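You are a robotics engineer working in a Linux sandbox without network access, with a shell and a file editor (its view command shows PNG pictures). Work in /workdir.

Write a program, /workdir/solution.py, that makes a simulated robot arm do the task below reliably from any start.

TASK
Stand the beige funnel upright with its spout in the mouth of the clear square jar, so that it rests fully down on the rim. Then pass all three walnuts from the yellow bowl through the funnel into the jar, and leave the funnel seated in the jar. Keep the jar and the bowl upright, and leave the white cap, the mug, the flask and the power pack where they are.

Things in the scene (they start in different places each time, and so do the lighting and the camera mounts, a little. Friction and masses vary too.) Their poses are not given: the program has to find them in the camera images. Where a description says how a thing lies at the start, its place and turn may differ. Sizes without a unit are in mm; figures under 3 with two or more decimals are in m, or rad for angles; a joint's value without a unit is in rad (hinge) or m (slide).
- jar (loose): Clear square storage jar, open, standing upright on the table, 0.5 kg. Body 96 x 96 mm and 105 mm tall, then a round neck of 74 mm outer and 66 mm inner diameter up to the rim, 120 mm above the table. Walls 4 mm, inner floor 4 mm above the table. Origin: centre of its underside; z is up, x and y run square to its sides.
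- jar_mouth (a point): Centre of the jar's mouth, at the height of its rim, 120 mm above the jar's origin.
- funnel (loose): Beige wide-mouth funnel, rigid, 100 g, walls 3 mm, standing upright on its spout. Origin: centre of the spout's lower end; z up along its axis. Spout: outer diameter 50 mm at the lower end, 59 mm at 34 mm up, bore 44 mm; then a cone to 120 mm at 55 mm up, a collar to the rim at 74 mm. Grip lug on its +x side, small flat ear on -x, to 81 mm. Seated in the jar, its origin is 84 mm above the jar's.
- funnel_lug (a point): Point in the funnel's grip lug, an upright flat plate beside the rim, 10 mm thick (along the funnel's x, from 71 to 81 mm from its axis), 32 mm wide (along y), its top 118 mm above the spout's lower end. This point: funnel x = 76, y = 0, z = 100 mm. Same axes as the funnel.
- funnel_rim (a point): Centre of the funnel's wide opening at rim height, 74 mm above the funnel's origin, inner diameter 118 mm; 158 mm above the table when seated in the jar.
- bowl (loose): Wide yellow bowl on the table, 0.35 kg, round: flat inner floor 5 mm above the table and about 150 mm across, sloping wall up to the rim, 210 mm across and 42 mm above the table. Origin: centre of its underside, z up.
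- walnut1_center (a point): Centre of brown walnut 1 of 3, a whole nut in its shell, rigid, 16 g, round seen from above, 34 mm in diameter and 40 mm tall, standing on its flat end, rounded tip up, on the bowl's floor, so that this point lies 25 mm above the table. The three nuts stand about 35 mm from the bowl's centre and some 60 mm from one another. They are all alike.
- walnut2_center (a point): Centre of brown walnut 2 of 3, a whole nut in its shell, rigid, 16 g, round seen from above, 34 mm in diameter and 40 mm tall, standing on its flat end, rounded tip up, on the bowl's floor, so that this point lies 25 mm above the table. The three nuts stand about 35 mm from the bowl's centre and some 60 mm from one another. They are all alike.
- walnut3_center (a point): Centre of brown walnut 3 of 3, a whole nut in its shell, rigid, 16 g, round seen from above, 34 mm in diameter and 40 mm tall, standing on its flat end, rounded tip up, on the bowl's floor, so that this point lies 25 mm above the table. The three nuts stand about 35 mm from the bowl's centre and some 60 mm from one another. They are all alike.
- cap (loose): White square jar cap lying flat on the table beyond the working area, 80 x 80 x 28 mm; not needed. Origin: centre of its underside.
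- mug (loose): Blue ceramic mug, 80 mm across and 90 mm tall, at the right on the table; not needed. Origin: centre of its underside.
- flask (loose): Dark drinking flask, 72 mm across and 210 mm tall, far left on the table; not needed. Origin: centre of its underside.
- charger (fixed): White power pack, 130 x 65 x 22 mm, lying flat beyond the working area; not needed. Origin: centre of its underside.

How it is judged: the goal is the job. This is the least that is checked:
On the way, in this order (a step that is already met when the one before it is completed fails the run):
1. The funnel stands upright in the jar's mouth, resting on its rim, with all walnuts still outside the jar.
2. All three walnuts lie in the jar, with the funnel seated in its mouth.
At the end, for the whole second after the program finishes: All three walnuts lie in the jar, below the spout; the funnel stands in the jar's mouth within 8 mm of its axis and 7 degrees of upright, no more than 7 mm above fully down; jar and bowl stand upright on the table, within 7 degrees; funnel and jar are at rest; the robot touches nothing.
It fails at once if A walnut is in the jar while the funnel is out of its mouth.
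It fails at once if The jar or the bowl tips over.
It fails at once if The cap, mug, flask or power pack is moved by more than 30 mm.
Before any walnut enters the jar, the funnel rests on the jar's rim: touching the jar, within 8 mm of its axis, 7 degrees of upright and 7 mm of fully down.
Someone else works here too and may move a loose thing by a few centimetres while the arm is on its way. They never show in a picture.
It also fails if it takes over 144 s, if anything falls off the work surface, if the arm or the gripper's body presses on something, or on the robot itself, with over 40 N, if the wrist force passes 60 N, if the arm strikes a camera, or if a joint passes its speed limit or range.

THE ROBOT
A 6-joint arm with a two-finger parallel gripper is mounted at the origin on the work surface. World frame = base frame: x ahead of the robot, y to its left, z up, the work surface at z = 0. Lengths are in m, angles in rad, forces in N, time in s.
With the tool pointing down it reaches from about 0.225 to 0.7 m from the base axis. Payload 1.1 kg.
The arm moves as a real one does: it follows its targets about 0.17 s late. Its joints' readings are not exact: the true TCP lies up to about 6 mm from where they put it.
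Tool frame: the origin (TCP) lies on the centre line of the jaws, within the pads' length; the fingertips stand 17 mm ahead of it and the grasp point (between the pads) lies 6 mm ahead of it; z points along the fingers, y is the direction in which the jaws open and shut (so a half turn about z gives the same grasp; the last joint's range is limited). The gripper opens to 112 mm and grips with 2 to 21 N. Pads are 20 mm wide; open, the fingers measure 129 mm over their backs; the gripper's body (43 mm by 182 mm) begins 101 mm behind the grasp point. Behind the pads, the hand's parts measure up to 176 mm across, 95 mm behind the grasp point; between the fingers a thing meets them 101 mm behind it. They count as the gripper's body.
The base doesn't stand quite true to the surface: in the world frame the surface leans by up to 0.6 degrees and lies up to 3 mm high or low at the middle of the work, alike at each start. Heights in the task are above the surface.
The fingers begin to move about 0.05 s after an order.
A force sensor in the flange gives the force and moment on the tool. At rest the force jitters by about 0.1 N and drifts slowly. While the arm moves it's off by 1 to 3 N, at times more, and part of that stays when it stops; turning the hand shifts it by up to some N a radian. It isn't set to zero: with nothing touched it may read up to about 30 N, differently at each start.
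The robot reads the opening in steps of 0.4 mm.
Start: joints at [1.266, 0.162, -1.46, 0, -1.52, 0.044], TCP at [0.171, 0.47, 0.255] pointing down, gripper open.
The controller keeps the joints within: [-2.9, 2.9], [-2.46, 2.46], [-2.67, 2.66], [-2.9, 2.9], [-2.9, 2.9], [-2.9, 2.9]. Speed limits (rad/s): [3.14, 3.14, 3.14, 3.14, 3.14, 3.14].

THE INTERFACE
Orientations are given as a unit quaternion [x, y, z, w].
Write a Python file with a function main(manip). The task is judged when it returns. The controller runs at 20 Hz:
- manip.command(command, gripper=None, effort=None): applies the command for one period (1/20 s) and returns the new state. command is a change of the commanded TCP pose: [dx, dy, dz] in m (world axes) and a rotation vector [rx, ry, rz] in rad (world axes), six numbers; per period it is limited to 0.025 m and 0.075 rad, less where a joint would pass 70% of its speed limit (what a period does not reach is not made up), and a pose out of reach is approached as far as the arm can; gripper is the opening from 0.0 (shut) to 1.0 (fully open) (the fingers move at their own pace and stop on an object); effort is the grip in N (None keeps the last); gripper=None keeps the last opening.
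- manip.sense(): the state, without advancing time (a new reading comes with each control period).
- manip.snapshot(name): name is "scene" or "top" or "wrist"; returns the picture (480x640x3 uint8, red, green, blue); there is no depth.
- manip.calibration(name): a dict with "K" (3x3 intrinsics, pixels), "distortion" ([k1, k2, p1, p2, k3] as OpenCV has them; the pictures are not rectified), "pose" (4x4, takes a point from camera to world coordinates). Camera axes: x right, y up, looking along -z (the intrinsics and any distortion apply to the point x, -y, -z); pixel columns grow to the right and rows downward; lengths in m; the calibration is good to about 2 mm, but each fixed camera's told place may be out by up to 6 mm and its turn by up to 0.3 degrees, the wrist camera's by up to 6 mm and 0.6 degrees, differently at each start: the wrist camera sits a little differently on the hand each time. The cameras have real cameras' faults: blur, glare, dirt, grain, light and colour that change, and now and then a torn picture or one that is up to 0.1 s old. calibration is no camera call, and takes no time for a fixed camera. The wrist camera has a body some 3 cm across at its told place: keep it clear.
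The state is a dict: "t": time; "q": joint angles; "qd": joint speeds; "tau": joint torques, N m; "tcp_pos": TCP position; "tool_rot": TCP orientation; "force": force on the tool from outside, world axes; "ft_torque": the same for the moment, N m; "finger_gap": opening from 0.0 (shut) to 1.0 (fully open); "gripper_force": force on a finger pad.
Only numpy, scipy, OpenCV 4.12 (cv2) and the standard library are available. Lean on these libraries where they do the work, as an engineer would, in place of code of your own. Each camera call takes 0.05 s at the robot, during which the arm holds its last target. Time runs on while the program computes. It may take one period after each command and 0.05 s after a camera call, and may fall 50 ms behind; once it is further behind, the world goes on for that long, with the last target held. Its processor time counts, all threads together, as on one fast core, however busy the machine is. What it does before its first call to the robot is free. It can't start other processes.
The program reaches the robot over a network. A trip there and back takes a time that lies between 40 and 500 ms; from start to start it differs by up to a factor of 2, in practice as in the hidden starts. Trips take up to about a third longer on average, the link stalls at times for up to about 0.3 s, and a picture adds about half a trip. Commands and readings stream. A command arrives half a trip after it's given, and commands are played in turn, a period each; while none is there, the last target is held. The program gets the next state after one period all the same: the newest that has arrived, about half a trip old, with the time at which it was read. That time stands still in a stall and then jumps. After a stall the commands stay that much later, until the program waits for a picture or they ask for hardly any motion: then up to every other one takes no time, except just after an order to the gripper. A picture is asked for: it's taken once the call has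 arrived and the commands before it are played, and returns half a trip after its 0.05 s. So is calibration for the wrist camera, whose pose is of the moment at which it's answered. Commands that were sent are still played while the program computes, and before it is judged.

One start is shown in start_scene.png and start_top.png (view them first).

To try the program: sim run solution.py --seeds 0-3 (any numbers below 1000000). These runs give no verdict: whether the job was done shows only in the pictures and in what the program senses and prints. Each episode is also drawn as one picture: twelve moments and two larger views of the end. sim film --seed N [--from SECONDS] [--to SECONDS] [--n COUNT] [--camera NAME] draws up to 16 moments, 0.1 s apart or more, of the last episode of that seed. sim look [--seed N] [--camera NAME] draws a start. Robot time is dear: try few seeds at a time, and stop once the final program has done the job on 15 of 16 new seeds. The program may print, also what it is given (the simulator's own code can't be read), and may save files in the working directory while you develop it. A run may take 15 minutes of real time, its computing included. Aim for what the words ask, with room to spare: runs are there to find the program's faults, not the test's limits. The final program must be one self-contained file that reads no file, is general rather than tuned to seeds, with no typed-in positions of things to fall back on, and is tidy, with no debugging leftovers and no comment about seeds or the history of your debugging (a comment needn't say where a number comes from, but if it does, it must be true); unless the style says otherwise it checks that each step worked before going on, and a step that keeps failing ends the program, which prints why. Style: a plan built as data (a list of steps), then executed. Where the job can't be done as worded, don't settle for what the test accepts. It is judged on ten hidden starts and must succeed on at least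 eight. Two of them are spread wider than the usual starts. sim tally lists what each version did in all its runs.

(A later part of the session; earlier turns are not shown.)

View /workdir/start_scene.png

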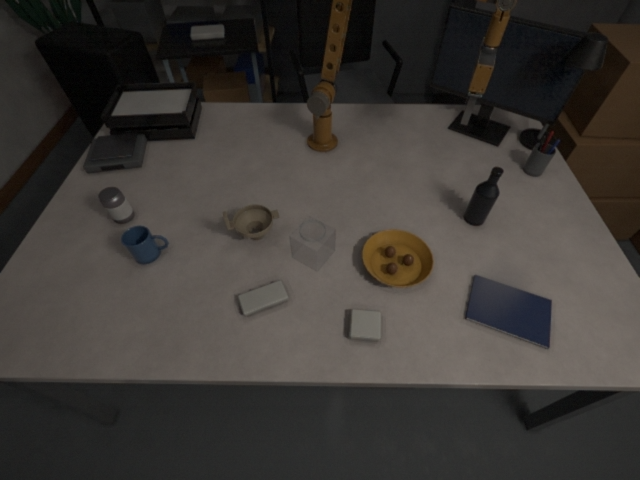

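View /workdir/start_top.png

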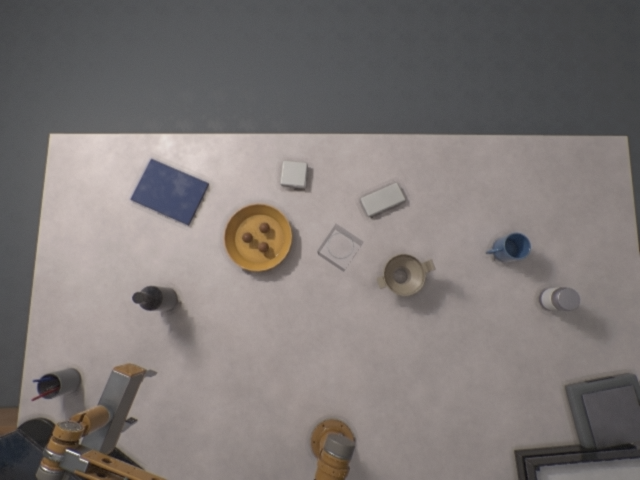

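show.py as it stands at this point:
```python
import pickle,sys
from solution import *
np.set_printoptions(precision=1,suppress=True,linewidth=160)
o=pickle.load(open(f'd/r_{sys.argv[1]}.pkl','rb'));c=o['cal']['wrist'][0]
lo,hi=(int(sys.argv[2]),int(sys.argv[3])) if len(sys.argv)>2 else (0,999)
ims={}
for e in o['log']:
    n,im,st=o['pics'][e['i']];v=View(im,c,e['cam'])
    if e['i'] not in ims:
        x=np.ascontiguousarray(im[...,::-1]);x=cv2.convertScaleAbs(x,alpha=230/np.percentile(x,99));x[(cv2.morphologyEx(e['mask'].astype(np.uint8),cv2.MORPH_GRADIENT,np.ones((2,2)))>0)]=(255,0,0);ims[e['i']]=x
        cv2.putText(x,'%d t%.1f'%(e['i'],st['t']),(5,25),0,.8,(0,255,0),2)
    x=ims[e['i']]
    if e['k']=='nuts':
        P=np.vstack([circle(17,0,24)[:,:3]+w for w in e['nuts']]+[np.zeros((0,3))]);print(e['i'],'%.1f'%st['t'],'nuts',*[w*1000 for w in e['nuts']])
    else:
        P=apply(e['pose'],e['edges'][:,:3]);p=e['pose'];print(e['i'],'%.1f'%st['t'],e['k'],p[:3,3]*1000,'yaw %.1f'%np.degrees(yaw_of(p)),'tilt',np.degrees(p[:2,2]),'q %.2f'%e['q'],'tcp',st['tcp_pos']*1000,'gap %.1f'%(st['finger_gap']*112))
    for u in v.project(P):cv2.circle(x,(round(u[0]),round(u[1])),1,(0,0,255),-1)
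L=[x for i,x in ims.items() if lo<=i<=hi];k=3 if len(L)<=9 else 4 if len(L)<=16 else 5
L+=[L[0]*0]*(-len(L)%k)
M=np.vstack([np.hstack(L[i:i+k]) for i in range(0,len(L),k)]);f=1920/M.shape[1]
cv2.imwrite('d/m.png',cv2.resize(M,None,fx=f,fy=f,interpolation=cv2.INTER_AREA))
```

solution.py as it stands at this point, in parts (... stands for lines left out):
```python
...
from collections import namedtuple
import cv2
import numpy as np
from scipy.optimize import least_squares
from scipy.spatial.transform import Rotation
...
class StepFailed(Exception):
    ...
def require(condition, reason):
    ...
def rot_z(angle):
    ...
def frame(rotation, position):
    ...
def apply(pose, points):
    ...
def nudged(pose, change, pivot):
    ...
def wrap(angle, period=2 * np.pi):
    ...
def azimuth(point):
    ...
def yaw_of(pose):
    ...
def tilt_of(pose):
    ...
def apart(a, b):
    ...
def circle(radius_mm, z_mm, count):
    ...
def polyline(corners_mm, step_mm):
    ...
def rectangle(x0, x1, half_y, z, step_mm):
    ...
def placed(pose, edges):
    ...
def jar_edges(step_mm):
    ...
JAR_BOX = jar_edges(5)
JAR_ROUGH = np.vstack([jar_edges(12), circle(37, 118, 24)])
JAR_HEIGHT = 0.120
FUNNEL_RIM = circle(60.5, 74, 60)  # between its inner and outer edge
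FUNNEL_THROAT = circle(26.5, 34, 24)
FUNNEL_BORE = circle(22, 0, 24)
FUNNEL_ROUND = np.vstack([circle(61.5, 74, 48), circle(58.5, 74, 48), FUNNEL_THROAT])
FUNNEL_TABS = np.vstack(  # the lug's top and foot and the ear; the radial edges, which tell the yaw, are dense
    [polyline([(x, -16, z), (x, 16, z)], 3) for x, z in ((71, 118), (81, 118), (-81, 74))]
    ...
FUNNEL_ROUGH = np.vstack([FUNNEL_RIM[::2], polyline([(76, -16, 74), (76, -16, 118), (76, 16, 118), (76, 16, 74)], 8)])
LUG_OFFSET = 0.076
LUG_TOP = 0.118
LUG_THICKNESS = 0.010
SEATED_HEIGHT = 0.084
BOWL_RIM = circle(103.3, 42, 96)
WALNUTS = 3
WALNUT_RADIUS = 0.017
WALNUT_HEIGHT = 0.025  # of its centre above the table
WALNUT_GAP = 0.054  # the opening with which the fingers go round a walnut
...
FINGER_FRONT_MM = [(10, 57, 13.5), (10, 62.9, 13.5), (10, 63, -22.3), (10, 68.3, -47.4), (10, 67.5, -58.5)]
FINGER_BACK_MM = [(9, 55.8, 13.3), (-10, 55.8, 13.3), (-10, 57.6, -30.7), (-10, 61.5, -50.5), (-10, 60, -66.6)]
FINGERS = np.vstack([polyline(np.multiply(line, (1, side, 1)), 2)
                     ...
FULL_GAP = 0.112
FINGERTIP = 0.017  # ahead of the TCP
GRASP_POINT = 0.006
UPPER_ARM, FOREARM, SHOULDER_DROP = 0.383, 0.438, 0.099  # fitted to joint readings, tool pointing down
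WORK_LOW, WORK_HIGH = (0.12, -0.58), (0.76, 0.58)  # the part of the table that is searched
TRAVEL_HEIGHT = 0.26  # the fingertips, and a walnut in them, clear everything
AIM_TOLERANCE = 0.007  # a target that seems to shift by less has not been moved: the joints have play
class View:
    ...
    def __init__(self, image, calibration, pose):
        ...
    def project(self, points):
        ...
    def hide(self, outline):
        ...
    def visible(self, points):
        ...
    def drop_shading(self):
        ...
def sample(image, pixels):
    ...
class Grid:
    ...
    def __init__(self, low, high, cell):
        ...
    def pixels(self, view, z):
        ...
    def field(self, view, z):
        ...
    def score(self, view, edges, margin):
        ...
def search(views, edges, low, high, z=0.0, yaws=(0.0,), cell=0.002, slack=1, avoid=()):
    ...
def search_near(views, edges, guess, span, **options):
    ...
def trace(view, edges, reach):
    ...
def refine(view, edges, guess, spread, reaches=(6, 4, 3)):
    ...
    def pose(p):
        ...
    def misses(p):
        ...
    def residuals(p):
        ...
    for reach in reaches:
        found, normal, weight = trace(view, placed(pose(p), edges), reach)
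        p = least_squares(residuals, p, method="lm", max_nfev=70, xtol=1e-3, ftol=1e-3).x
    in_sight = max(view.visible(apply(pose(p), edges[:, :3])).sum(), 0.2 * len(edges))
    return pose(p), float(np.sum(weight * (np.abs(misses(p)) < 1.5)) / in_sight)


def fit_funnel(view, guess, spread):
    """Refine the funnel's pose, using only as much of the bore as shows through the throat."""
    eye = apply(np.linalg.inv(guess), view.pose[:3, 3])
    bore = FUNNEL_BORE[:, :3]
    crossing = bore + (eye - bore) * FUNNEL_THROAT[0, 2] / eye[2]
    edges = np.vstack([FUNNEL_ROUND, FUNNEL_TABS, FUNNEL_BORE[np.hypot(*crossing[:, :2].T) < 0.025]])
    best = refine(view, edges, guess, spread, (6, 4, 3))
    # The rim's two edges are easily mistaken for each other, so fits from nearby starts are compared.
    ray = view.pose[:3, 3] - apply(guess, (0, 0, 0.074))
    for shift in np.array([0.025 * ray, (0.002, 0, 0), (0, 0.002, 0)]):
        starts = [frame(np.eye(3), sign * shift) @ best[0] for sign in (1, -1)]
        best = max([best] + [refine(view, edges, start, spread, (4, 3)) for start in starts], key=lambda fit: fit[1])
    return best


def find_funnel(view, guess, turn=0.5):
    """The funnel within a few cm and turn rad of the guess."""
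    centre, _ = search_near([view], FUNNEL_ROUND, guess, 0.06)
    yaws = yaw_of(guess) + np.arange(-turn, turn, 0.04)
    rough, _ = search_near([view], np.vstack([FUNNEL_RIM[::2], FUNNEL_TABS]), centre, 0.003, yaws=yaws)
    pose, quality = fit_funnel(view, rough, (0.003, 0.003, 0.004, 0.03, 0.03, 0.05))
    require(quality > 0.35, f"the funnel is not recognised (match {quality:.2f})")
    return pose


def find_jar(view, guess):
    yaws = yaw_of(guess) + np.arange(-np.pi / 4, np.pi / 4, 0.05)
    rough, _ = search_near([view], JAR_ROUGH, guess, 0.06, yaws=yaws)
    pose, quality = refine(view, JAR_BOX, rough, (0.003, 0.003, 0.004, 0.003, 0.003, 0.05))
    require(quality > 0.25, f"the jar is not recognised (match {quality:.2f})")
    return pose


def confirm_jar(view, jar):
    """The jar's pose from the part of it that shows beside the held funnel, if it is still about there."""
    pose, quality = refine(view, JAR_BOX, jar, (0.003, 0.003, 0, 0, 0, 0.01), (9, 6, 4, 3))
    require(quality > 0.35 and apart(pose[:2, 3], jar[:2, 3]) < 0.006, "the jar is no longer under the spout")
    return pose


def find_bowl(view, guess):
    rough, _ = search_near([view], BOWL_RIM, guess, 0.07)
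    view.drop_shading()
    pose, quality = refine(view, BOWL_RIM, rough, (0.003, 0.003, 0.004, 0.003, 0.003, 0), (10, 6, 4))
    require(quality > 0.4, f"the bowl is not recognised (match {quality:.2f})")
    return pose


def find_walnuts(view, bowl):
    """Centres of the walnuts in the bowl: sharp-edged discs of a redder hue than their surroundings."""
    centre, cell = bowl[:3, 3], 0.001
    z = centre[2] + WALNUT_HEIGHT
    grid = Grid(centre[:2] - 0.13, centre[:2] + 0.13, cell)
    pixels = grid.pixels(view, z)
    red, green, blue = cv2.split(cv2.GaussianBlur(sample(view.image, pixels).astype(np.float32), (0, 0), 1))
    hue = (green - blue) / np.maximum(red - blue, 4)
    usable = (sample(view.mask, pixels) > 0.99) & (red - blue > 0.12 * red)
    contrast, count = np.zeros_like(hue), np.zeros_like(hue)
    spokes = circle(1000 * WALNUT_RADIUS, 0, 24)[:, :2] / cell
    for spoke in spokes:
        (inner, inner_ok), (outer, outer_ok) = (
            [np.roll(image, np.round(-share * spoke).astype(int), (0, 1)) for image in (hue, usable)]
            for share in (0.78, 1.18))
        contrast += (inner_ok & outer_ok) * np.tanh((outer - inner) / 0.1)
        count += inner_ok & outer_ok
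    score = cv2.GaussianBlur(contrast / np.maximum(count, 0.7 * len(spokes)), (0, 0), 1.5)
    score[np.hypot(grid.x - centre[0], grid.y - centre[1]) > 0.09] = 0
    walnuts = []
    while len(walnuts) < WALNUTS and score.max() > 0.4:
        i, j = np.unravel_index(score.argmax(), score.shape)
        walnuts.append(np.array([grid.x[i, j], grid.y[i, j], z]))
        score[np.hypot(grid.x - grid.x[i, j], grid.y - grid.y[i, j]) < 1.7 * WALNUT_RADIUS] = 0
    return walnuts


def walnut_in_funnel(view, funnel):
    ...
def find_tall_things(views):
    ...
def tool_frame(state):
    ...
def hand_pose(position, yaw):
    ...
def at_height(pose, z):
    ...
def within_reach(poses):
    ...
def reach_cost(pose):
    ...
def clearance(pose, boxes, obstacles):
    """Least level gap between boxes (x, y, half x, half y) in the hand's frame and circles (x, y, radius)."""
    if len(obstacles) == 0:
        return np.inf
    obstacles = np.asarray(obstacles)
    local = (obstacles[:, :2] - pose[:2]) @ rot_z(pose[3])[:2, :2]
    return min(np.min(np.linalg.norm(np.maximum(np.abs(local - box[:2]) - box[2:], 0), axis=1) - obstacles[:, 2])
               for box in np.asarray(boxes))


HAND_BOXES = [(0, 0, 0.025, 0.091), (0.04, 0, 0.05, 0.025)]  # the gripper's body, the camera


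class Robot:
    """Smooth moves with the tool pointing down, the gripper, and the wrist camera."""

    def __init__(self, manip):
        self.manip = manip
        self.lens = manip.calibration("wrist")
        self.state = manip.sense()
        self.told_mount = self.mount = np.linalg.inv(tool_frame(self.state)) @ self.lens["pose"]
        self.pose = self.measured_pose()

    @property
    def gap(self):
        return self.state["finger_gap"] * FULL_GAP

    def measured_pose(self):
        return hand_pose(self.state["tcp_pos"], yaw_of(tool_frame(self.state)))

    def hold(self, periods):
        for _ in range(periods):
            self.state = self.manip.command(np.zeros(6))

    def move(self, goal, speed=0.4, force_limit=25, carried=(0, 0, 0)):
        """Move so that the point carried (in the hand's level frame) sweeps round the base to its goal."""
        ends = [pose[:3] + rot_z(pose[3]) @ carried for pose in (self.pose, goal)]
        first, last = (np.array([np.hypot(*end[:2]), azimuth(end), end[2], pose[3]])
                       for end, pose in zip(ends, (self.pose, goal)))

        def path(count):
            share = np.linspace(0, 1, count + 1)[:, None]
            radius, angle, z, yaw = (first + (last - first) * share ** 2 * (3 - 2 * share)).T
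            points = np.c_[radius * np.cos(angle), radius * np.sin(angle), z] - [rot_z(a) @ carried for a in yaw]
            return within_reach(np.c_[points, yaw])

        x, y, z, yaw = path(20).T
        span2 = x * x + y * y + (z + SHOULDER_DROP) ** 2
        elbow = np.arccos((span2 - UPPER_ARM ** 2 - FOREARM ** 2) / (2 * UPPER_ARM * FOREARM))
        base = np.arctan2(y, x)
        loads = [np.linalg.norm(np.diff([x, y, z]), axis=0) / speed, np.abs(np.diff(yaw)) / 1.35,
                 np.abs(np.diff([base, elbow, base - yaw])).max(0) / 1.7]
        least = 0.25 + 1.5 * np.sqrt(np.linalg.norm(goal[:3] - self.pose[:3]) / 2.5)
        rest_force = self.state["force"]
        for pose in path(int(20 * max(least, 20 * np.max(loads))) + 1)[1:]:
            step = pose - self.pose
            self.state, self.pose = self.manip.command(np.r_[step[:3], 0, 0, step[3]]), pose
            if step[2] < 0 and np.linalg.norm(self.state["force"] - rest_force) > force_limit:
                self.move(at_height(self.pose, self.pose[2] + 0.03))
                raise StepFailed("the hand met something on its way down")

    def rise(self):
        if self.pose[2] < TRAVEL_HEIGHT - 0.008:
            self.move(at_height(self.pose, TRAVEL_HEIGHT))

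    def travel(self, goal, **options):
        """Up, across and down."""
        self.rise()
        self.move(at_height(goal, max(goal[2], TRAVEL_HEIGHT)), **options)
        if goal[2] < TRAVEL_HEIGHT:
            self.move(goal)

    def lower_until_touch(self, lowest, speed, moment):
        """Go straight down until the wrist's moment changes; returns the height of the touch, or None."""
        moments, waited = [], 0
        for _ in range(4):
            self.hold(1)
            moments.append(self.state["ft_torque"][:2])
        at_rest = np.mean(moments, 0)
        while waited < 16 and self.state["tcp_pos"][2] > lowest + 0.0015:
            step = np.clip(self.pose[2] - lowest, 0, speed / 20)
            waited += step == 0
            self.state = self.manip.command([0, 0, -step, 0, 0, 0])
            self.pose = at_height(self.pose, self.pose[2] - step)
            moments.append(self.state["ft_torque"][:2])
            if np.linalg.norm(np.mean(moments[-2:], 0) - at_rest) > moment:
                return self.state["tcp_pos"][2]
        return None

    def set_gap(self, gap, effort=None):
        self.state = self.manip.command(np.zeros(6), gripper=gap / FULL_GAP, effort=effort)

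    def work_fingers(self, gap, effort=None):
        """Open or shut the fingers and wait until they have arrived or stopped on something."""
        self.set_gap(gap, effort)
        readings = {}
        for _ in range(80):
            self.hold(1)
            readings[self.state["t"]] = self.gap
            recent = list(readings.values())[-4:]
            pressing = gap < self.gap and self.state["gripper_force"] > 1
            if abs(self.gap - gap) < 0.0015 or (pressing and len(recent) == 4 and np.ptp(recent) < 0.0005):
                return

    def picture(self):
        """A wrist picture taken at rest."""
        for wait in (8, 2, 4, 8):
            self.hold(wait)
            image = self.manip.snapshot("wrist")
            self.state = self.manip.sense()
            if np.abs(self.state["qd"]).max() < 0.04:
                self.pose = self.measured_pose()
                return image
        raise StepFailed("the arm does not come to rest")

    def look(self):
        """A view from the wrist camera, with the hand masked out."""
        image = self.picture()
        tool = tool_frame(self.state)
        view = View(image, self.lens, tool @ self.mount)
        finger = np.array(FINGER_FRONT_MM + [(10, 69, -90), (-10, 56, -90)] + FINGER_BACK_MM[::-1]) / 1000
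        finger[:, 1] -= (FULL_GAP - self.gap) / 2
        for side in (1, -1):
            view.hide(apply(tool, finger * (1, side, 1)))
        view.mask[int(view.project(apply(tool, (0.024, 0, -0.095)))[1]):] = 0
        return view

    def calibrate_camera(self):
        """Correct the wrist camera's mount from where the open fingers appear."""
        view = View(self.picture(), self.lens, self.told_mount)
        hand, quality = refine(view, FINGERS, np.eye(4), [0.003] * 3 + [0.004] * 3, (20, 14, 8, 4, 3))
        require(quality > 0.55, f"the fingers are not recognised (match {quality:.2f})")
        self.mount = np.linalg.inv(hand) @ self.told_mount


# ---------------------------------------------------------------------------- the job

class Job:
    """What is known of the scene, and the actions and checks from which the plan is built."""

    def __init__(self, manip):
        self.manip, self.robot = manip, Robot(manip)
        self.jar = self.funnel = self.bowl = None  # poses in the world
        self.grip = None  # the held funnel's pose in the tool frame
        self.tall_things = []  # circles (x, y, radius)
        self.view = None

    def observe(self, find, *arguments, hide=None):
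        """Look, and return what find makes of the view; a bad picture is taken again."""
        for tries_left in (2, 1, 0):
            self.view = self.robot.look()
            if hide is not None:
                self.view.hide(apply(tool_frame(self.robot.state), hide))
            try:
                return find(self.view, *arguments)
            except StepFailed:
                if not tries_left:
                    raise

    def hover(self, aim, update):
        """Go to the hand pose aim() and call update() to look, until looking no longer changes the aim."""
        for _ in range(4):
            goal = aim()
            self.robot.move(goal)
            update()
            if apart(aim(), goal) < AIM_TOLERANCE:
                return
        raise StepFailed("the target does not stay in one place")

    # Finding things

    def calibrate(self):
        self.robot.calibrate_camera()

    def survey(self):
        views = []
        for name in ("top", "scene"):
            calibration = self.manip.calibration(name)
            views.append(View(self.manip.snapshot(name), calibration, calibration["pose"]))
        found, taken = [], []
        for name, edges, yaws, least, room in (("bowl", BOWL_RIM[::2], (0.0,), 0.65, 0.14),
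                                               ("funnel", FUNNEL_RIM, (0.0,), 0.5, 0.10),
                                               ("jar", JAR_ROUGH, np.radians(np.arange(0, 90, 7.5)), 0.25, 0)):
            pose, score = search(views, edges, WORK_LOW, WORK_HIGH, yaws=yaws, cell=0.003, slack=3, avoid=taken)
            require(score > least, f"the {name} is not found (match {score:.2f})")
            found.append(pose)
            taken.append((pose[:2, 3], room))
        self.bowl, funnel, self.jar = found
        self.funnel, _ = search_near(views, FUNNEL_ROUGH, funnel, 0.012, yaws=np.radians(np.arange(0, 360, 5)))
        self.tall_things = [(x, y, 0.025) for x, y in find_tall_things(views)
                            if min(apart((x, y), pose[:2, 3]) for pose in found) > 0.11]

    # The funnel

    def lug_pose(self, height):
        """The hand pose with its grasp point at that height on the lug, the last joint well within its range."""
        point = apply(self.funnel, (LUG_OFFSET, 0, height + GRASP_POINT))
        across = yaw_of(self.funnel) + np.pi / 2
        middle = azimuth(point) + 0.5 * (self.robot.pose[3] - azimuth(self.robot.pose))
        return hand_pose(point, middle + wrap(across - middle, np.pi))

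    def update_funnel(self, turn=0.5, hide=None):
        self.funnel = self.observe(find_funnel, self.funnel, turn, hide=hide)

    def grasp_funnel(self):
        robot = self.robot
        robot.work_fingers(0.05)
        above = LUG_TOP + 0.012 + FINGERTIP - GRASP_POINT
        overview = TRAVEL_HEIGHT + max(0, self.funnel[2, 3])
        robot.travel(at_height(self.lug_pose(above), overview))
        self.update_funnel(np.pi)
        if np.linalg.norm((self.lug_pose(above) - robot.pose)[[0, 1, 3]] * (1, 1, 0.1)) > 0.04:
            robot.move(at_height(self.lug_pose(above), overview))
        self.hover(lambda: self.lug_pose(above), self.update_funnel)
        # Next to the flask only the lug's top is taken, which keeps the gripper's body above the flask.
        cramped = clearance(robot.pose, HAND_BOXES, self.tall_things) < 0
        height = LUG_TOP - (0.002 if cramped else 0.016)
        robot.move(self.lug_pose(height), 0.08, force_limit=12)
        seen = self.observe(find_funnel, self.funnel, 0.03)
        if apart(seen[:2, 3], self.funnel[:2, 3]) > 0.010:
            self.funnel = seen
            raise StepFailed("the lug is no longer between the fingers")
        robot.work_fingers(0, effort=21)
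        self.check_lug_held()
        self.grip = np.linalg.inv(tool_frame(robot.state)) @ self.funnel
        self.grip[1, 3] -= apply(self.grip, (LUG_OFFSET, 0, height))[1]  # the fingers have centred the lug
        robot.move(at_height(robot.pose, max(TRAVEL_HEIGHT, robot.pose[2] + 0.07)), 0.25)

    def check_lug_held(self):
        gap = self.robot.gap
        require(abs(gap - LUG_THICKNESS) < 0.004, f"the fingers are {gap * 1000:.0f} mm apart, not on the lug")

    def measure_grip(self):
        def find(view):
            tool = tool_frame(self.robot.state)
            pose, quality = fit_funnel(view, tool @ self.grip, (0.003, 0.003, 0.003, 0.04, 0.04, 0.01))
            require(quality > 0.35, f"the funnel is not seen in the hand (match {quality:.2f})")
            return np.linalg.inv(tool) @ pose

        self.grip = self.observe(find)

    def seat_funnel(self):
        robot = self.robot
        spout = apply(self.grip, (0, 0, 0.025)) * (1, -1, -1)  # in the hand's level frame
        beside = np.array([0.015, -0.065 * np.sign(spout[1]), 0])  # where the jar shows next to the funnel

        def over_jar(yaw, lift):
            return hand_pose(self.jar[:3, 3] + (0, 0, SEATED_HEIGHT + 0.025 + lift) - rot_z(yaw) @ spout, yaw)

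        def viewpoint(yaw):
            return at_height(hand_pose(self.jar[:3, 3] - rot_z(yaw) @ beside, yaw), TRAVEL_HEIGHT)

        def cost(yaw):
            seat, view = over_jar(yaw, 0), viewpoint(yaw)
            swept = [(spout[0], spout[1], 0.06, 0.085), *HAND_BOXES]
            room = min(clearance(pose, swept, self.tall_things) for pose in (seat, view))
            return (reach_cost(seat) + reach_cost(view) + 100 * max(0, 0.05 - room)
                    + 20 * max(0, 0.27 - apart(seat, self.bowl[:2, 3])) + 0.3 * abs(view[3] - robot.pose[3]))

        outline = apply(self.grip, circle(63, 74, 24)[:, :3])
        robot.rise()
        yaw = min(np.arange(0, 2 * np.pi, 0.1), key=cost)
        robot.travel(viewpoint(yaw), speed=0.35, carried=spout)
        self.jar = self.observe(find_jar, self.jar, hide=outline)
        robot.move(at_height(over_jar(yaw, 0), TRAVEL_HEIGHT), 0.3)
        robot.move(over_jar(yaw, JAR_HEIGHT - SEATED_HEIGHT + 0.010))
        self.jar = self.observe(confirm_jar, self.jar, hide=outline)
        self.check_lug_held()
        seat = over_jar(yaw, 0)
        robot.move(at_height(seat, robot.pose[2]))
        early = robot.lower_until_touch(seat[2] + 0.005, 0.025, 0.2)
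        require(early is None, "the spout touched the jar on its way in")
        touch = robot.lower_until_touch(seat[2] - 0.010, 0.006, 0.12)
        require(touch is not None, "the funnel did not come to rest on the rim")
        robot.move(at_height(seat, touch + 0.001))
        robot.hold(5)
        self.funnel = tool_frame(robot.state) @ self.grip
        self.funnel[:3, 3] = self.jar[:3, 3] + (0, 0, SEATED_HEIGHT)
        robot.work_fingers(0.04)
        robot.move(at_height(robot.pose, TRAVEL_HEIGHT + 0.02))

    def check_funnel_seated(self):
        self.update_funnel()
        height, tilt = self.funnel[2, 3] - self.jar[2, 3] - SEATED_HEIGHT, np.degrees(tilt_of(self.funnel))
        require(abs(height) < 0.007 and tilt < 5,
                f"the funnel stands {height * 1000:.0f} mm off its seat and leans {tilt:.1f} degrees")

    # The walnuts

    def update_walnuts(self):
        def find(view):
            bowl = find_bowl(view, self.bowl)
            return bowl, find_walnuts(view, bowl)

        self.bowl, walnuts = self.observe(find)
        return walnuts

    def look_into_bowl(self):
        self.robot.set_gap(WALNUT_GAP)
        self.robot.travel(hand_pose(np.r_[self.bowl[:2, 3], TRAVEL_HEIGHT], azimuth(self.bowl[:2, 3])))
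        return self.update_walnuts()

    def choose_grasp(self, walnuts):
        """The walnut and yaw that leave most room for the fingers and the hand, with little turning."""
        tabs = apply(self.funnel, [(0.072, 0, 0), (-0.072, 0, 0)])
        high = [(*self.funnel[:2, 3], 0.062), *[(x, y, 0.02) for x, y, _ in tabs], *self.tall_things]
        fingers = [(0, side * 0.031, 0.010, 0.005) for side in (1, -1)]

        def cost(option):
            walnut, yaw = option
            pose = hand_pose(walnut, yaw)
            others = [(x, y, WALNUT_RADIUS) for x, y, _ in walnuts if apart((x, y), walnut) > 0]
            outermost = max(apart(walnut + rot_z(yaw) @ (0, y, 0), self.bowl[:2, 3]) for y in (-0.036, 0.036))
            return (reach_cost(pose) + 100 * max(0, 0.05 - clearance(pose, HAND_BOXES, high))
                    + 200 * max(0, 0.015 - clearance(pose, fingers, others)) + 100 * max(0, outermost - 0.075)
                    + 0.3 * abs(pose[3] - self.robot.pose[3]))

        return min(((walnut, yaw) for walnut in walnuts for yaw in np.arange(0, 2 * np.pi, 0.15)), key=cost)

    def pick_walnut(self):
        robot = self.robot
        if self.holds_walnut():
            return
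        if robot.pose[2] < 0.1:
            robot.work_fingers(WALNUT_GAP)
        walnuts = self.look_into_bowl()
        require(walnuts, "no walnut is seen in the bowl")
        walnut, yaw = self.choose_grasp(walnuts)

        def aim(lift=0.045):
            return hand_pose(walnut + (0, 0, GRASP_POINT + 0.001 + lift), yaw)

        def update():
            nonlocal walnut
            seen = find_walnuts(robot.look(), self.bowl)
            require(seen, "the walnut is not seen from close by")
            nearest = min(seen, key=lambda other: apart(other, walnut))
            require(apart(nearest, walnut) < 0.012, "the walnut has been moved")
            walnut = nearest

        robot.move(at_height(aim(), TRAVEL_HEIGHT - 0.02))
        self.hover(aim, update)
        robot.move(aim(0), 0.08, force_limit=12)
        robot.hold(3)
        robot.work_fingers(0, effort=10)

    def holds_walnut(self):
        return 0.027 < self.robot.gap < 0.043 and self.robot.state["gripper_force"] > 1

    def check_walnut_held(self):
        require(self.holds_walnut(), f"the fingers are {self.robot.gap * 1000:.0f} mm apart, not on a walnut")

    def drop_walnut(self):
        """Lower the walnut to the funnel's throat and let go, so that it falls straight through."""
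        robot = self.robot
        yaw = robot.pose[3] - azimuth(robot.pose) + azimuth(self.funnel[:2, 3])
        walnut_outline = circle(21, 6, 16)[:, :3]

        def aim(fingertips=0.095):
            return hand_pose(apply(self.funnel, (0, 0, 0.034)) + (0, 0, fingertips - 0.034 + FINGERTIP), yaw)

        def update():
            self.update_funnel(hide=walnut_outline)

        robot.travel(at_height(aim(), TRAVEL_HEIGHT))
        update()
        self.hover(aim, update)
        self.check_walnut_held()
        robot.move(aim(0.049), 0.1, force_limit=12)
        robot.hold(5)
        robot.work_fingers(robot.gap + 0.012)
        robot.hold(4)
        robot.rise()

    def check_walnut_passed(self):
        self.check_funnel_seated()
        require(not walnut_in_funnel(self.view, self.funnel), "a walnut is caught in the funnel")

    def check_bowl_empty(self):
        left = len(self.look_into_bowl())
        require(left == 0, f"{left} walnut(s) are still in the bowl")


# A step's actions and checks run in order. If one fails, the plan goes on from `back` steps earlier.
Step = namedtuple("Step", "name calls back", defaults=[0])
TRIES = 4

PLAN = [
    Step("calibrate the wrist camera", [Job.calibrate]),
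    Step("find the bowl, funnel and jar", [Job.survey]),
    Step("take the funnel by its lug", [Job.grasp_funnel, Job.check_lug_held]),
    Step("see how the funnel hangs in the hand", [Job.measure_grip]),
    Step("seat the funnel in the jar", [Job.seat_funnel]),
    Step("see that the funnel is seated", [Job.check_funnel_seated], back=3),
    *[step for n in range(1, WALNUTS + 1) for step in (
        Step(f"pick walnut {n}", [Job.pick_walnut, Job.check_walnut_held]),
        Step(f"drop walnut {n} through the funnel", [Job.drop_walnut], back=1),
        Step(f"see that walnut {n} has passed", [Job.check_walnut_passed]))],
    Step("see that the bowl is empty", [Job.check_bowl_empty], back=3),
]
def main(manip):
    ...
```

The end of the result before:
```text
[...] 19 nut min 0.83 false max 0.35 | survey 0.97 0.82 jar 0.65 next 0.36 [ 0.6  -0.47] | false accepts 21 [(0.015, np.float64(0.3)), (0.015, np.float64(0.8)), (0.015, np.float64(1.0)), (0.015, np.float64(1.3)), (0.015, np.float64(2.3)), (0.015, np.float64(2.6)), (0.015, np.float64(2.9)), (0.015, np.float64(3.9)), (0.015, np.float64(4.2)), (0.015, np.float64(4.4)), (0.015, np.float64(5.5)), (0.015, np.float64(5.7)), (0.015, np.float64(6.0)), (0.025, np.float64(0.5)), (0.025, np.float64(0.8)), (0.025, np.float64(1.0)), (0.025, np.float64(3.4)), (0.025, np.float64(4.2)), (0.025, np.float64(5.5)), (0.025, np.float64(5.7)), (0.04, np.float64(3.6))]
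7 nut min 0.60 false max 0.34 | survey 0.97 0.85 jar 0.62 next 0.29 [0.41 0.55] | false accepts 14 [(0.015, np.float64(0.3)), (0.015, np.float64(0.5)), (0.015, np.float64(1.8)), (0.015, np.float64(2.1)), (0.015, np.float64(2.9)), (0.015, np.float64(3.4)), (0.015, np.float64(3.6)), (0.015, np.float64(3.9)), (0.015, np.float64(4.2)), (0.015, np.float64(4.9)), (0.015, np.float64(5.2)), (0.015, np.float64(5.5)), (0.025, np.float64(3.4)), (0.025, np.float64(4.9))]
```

```bash
cd /workdir; cat > t9.py <<'E'
import pickle,sys
from solution import *
np.set_printoptions(precision=2,suppress=True,linewidth=200)
E=jar_edges(5)
for sd in sys.argv[1:]:
  o=pickle.load(open(f'd/r_{sd}.pkl','rb'));c=o['cal']['wrist'][0]
  for e in o['log']:
    v=View(o['pics'][e['i']][1],c,e['cam']);v.mask=e['mask'].astype(np.float32)
    if e['k'] in('confirm_jar','jar_stayed') or (sd=='8' and e['i']==9):
        def loc(g):
            p,s=search_near([v],E,g,.005,yaws=[yaw_of(g)],cell=.0015);return s,s/v.visible(apply(p,E[:,:3])).mean()
        t=loc(e['pose']);p,g=search_near([v],E,e['pose'],.05,yaws=yaw_of(e['pose'])+np.arange(-.3,.31,.05),cell=.0015)
        R=np.array([loc(frame(np.eye(3),(d*np.cos(a),d*np.sin(a),0))@e['pose']) for d in(.015,.025,.04) for a in np.arange(0,6.28,.26)])
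        print(sd,np.array(t),'global %.2f off %.1f'%(g,1000*apart(p[:2,3],e['pose'][:2,3])),'false ratio',np.sort(R[:,0])[-4:]/g,'norm',np.sort(R[:,1])[-4:])
E
OMP_NUM_THREADS=1 python3 t9.py 8 12 11 18 19 7
```

```text
8 [0.24 0.7 ] global 0.24 off 1.1 false ratio [0.55 0.67 0.67 0.7 ] norm [0.64 0.64 0.68 0.68]
12 [0.17 0.57] global 0.17 off 1.4 false ratio [0.6  0.62 0.64 0.64] norm [0.59 0.67  inf  nan]
11 [0.19 0.56] global 0.20 off 1.1 false ratio [0.73 0.74 0.8  0.82] norm [0.63 0.63 0.63 0.66]
18 [0.24 0.84] global 0.24 off 0.7 false ratio [0.6  0.63 0.64 0.64] norm [0.72 0.74 0.76 0.76]
19 [0.27 0.74] global 0.28 off 1.1 false ratio [0.45 0.45 0.46 0.46] norm [0.57 0.58 0.6  0.61]
7 [0.19 0.72] global 0.19 off 1.1 false ratio [0.71 0.73 0.74 0.74] norm [0.6  0.68 0.69 0.7 ]
/workdir/t9.py:11: RuntimeWarning: invalid value encountered in scalar divide
  p,s=search_near([v],E,g,.005,yaws=[yaw_of(g)],cell=.0015);return s,s/v.visible(apply(p,E[:,:3])).mean()
/workdir/t9.py:11: RuntimeWarning: divide by zero encountered in scalar divide
  p,s=search_near([v],E,g,.005,yaws=[yaw_of(g)],cell=.0015);return s,s/v.visible(apply(p,E[:,:3])).mean()
```

```bash
cd /workdir; python3 - <<'E'
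s=open('solution.py').read()
def rep(a,b):
    global s
    assert s.count(a)==1,a
    s=s.replace(a,b)
a=s.index("def confirm_jar");b=s.index("def find_bowl")
s=s[:a]+'''def confirm_jar(view, jar):
    """The jar's pose from the corner that shows beside the held funnel, unless it fits better elsewhere."""
    near, score = search_near([view], JAR_BOX, jar, 0.005, yaws=[yaw_of(jar)], cell=0.0015)
    _, best = search_near([view], JAR_BOX, jar, 0.05, yaws=yaw_of(jar) + np.linspace(-0.3, 0.3, 7), cell=0.0015)
    require(score > max(0.1, 0.9 * best), "the jar is no longer under the spout")
    pose, _ = refine(view, JAR_BOX, near, (0.002, 0.002, 0, 0, 0, 0.01), (4, 3))
    return pose


'''+s[b:]
rep('''        self.jar = self.observe(find_jar, self.jar, hide=outline)
''','''        earlier, self.jar = self.jar, self.observe(find_jar, self.jar, hide=outline)
        stays_put = self.jar_approached and apart(earlier[:2, 3], self.jar[:2, 3]) < AIM_TOLERANCE
''')
rep('''        self.jar = self.observe(confirm_jar, self.jar, hide=outline)
''','''        self.jar_approached = True
        if not stays_put:
            self.jar = self.observe(confirm_jar, self.jar, hide=outline)
''')
rep("        self.view = None\n","        self.jar_approached = False  # the funnel has already been brought over the jar once\n        self.view = None  # the latest wrist view\n")
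rep("score.max() > 0.4:","score.max() > 0.48:")
open('solution.py','w').write(s)
E
cat > t10.py <<'E'
import pickle,sys
import solution as S
from solution import *
np.set_printoptions(precision=2,suppress=True,linewidth=220)
L=[];s0=S.search
def s1(*a,**k):
    r=s0(*a,**k);L.append(r[1]);return r
S.search=s1;S.require=lambda c,m:L.append(m[-5:-1])
for sd in sys.argv[1:]:
  o=pickle.load(open(f'd/r_{sd}.pkl','rb'));c=o['cal']['wrist'][0];out={}
  for e in o['log']:
    def V():
        v=View(o['pics'][e['i']][1],c,e['cam']);v.mask=e['mask'].astype(np.float32);return v
    if e['k']=='fit_funnel' and (e['i']<17):
        L.clear();find_funnel(V(),e['pose']);out.setdefault('funnel',[]).append('%.2f/%.2f'%(L[0],L[1]))
    if e['k'] in('find_jar','find_bowl') and e['i']<17:
        for n,f in(('funnel',find_funnel),('jar',find_jar),('bowl',find_bowl)):
            L.clear();f(V(),e['pose']);out.setdefault(n+' on '+e['k'][5:],[]).append('%.2f/%s'%(L[0],L[-1]))
    if e['k']=='fit_funnel' and e['i']==3:
        for n,f in(('jar',find_jar),('bowl',find_bowl)):
            L.clear();f(V(),e['pose']);out.setdefault(n+' on funnel',[]).append('%.2f/%s'%(L[0],L[-1]))
  print(sd,out)
E
OMP_NUM_THREADS=1 python3 t10.py 8 12 11 18 19 7 | tr -d "'"
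```

```text
8 {funnel: [0.77/0.60, 0.69/0.55, 0.69/0.48, 0.54/0.28, 0.53/0.24, 0.74/0.63, 0.57/0.41, 0.64/0.48, 0.68/0.43], jar on funnel: [0.32/0.35], bowl on funnel: [0.28/0.15], funnel on jar: [0.29/0.29, 0.09/0.24], jar on jar: [0.52/0.82, 0.17/0.90], bowl on jar: [0.20/0.12, 0.11/0.08], funnel on bowl: [0.46/0.40, 0.48/0.39], jar on bowl: [0.24/0.32, 0.24/0.37], bowl on bowl: [0.85/1.00, 0.85/0.97]}
12 {funnel: [0.71/0.53, 0.53/0.35, 0.55/0.48, 0.57/0.38, 0.49/0.38, 0.55/0.27, 0.55/0.50, 0.40/0.40, 0.46/0.48, 0.48/0.45], jar on funnel: [0.28/0.32], bowl on funnel: [0.25/0.18], funnel on jar: [0.17/0.32], jar on jar: [0.47/0.84], bowl on jar: [0.19/0.24], funnel on bowl: [0.44/0.41], jar on bowl: [0.22/0.32], bowl on bowl: [0.83/0.97]}
11 {funnel: [0.70/0.53, 0.57/0.43, 0.50/0.32, 0.51/0.25, 0.66/0.60, 0.52/0.38, 0.56/0.34, 0.60/0.52], jar on funnel: [0.35/0.36], bowl on funnel: [0.28/0.21], funnel on jar: [0.28/0.25], jar on jar: [0.67/0.87], bowl on jar: [0.19/0.23], funnel on bowl: [0.48/0.43, 0.56/0.32], jar on bowl: [0.23/0.26, 0.22/0.25], bowl on bowl: [0.88/0.92, 0.87/0.94]}
18 {funnel: [0.78/0.68, 0.71/0.40, 0.66/0.51, 0.49/0.33, 0.51/0.29, 0.66/0.68, 0.45/0.57, 0.52/0.55, 0.58/0.66], jar on funnel: [0.32/0.31], bowl on funnel: [0.28/0.16], funnel on jar: [0.24/0.24], jar on jar: [0.50/0.79], bowl on jar: [0.17/0.12], funnel on bowl: [0.44/0.45, 0.45/0.40], jar on bowl: [0.23/0.34, 0.22/0.23], bowl on bowl: [0.86/1.00, 0.87/1.00]}
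19 {funnel: [0.66/0.49, 0.53/0.41, 0.49/0.33, 0.55/0.26, 0.65/0.53, 0.43/0.45, 0.42/0.49, 0.58/0.54], jar on funnel: [0.31/0.36], bowl on funnel: [0.22/0.17], funnel on jar: [0.28/0.32], jar on jar: [0.58/0.93], bowl on jar: [0.22/0.08], funnel on bowl: [0.36/0.39, 0.39/0.41], jar on bowl: [0.25/0.29, 0.22/0.28], bowl on bowl: [0.82/0.93, 0.84/0.90]}
7 {funnel: [0.77/0.50, 0.66/0.39, 0.55/0.31, 0.59/0.24, 0.64/0.53, 0.60/0.46, 0.61/0.46, 0.67/0.62], jar on funnel: [0.35/0.28], bowl on funnel: [0.30/0.18], funnel on jar: [0.31/0.29], jar on jar: [0.67/0.90], bowl on jar: [0.22/0.16], funnel on bowl: [0.45/0.38, 0.48/0.34], jar on bowl: [0.25/0.30, 0.26/0.27], bowl on bowl: [0.86/0.99, 0.86/1.00]}
```

```bash
cd /workdir; python3 - <<'E'
s=open('solution.py').read()
def rep(a,b):
    global s
    assert s.count(a)==1,a
    s=s.replace(a,b)
rep('quality > 0.35, f"the funnel is not recog','quality > 0.46, f"the funnel is not recog')
rep('quality > 0.35, f"the funnel is not seen','quality > 0.42, f"the funnel is not seen')
rep('quality > 0.25, f"the jar','quality > 0.48, f"the jar')
rep('quality > 0.4, f"the bowl','quality > 0.5, f"the bowl')
rep("found, taken = [], []","found, taken = [], [((0, 0), 0.22)]  # nothing to be handled stands at the robot's foot")
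open('solution.py','w').write(s)
E
cat > inj.py <<'E'

_n=dict(c=0,j=0,s=0,w=0)
_cl=clearance
def clearance(p,b,o):
    import sys
    if sys._getframe(1).f_code.co_name=='grasp_funnel' and _n['c']==0: _n['c']=1; return -1
    return _cl(p,b,o)
_fj=find_jar
def find_jar(v,g):
    p=_fj(v,g);_n['j']+=1
    return frame(np.eye(3),(.012,-.013,0))@p if _n['j']==1 else p
def _cs(job):
    Job.check_funnel_seated(job);_n['s']+=1;require(_n['s']>1,'injected')
PLAN[5]=PLAN[5]._replace(calls=[_cs])
_wf=Robot.work_fingers
def _w(self,gap,effort=None):
    if effort==10 and _n['w']==0:
        _n['w']=1;self.move(at_height(self.pose,self.pose[2]+.045));self.hold(6)
    _wf(self,gap,effort)
Robot.work_fingers=_w
E
cat solution.py inj.py rec.py > dev.py; sim run dev.py --seeds 9; mv d/r_tmp.pkl d/r_9.pkl; python3 show.py 9 0 26 | head -32
```

View /workdir/d/m.png

```text
seed 9: ran (116.39 s, 2.55 s of it while the program computed)
  peaks (forces smoothed over 0.04 s; joint_speed as a share of its limit): {'wrist_N': 5.88, 'joint_speed': 0.54}; upsets: ['funnel was moved 22 mm at 9.8 s']
  printed:
      1.2 s  done: calibrate the wrist camera
      3.0 s  done: find the bowl, funnel and jar
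     15.7 s  done: take the funnel by its lug
     16.9 s  done: see how the funnel hangs in the hand
     25.4 s  failed to seat the funnel in the jar: the jar is no longer under the spout
     36.4 s  done: seat the funnel in the jar
     37.5 s  failed to see that the funnel is seated: injected
     45.0 s  done: take the funnel by its lug
     46.1 s  done: see how the funnel hangs in the hand
     55.1 s  done: seat the funnel in the jar
     56.2 s  done: see that the funnel is seated
     64.5 s  failed to pick walnut 1: the fingers are 1 mm apart, not on a walnut
     71.7 s  done: pick walnut 1
     79.4 s  done: drop walnut 1 through the funnel
     80.5 s  done: see that walnut 1 has passed
     87.3 s  done: pick walnut 2
     95.0 s  done: drop walnut 2 through the funnel
     96.2 s  done: see that walnut 2 has passed
    102.9 s  done: pick walnut 3
    110.4 s  done: drop walnut 3 through the funnel
    111.5 s  done: see that walnut 3 has passed
    114.2 s  done: see that the bowl is empty
    The funnel is seated and all walnuts have passed through it.
seed 9 drawn, picture: /workdir/pics/film_24_9.png
1 run
0 1.2 calibrate_camera [ 1.4  2.6 -0. ] yaw 0.0 tilt [0.3 0.1] q 0.94 tcp [170.8 468.5 252.5] gap 112.1
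3 8.8 fit_funnel [ 451.3 -335.9   -5.4] yaw 173.7 tilt [-0.4 -1.1] q 0.81 tcp [ 386.5 -317.7  263.3] gap 50.0
4 10.5 fit_funnel [ 430.8 -343.9   -6.2] yaw 173.8 tilt [ 0.4 -1.5] q 0.70 tcp [ 375.  -331.   141.4] gap 50.0
5 12.1 fit_funnel [ 432.3 -346.    -4.9] yaw 173.5 tilt [-0.3 -0.5] q 0.65 tcp [ 355.9 -339.4  140.9] gap 50.0
6 13.7 fit_funnel [ 431.3 -346.5   -4.4] yaw 174.2 tilt [0.2 0.5] q 0.59 tcp [ 355.9 -338.8  116.8] gap 50.0
7 16.8 fit_funnel [ 430.4 -347.   139. ] yaw 174.9 tilt [0.5 0.4] q 0.71 tcp [ 355.9 -338.5  259.7] gap 9.8
8 21.1 find_jar [507.5 319.   -2.1] yaw 39.9 tilt [-0.   0.2] q 0.94 tcp [576.6 329.9 260.3] gap 9.8
12 27.6 find_jar [508.5 320.2  -2.5] yaw 39.8 tilt [-0.1  0.2] q 0.91 tcp [585.8 312.5 260.3] gap 9.8
13 29.8 confirm_jar [507.8 318.2  -2.5] yaw 40.0 tilt [0. 0.] q 0.93 tcp [433.8 329.3 247.8] gap 9.8
14 37.4 fit_funnel [511.  319.8  80.9] yaw 174.1 tilt [-0.9 -0.4] q 0.80 tcp [432.6 326.4 280.1] gap 40.1
15 39.6 fit_funnel [511.2 319.5  80.4] yaw 174.1 tilt [-1.  -0.5] q 0.86 tcp [433.3 326.6 340.4] gap 50.0
16 41.5 fit_funnel [510.4 319.6  80. ] yaw 174.0 tilt [-0.9 -0.3] q 0.74 tcp [433.  326.1 225.9] gap 50.0
17 43.4 fit_funnel [510.5 320.6  79.9] yaw 174.0 tilt [-1.3 -0.3] q 0.63 tcp [433.1 326.8 187.4] gap 50.0
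18 46.0 fit_funnel [508.2 318.6 153.1] yaw 174.9 tilt [-0.2 -0.3] q 0.64 tcp [432.9 326.7 259.5] gap 9.8
19 47.8 find_jar [510.  319.1  -3. ] yaw 40.1 tilt [0.  0.2] q 0.94 tcp [573.9 325.8 260.8] gap 9.8
20 56.1 fit_funnel [512.7 319.9  80.7] yaw 173.3 tilt [-0.8 -0.4] q 0.80 tcp [434.9 328.  279.8] gap 40.1
21 59.5 find_bowl [579.3 -73.9  -1.3] yaw -0.0 tilt [-0. -0.] q 1.00 tcp [585.1 -67.3 259.9] gap 53.9
21 59.5 nuts [583.3 -35.9  23.7] [544.3 -85.9  23.7] [603.3 -91.9  23.7]
22 61.7 nuts [544.3 -85.9  23.7] [583.3 -34.9  23.7] [603.3 -90.9  23.7]
23 67.7 find_bowl [579.4 -73.9  -1.4] yaw 0.0 tilt [ 0. -0.] q 1.00 tcp [579.1 -74.2 259.3] gap 53.9
23 67.7 nuts [583.4 -35.9  23.6] [544.4 -85.9  23.6] [603.4 -91.9  23.6]
24 69.9 nuts [582.4 -33.9  23.6] [544.4 -83.9  23.6] [603.4 -89.9  23.6]
25 75.2 fit_funnel [511.  317.5  80.6] yaw 174.1 tilt [-0.2  0.5] q 0.75 tcp [512.2 319.7 259.6] gap 33.4
26 76.8 fit_funnel [510.7 317.4  80.3] yaw 174.6 tilt [-0.1  0.5] q 0.85 tcp [510.8 318.  193. ] gap 33.4
27 80.4 fit_funnel [511.4 317.8  82.1] yaw 174.2 tilt [-0.1  0.5] q 0.83 tcp [510.6 317.4 259.1] gap 45.6
28 83.1 find_bowl [579.9 -74.1  -1.3] yaw -0.0 tilt [-0. -0.] q 1.00 tcp [579.3 -73.5 260.5] gap 53.9
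28 83.1 nuts [583.9 -36.1  23.7] [603.9 -92.1  23.7]
29 85.3 nuts [603.9 -91.1  23.7]
30 90.8 fit_funnel [510.8 318.2  80.5] yaw 174.1 tilt [-0.   0.2] q 0.81 tcp [510.7 317.5 259.4] gap 33.4
31 92.5 fit_funnel [509.6 318.2  79.5] yaw 174.2 tilt [0.7 0.5] q 0.81 tcp [511.1 318.7 192.7] gap 33.4
32 96.1 fit_funnel [510.6 318.9  82.3] yaw 174.1 tilt [0.2 0. ] q 0.88 tcp [509.9 318.4 259.2] gap 45.6
33 98.8 find_bowl [580.1 -74.1  -1.5] yaw -0.0 tilt [-0. -0.] q 1.00 tcp [579.9 -73.9 260.6] gap 53.9
```

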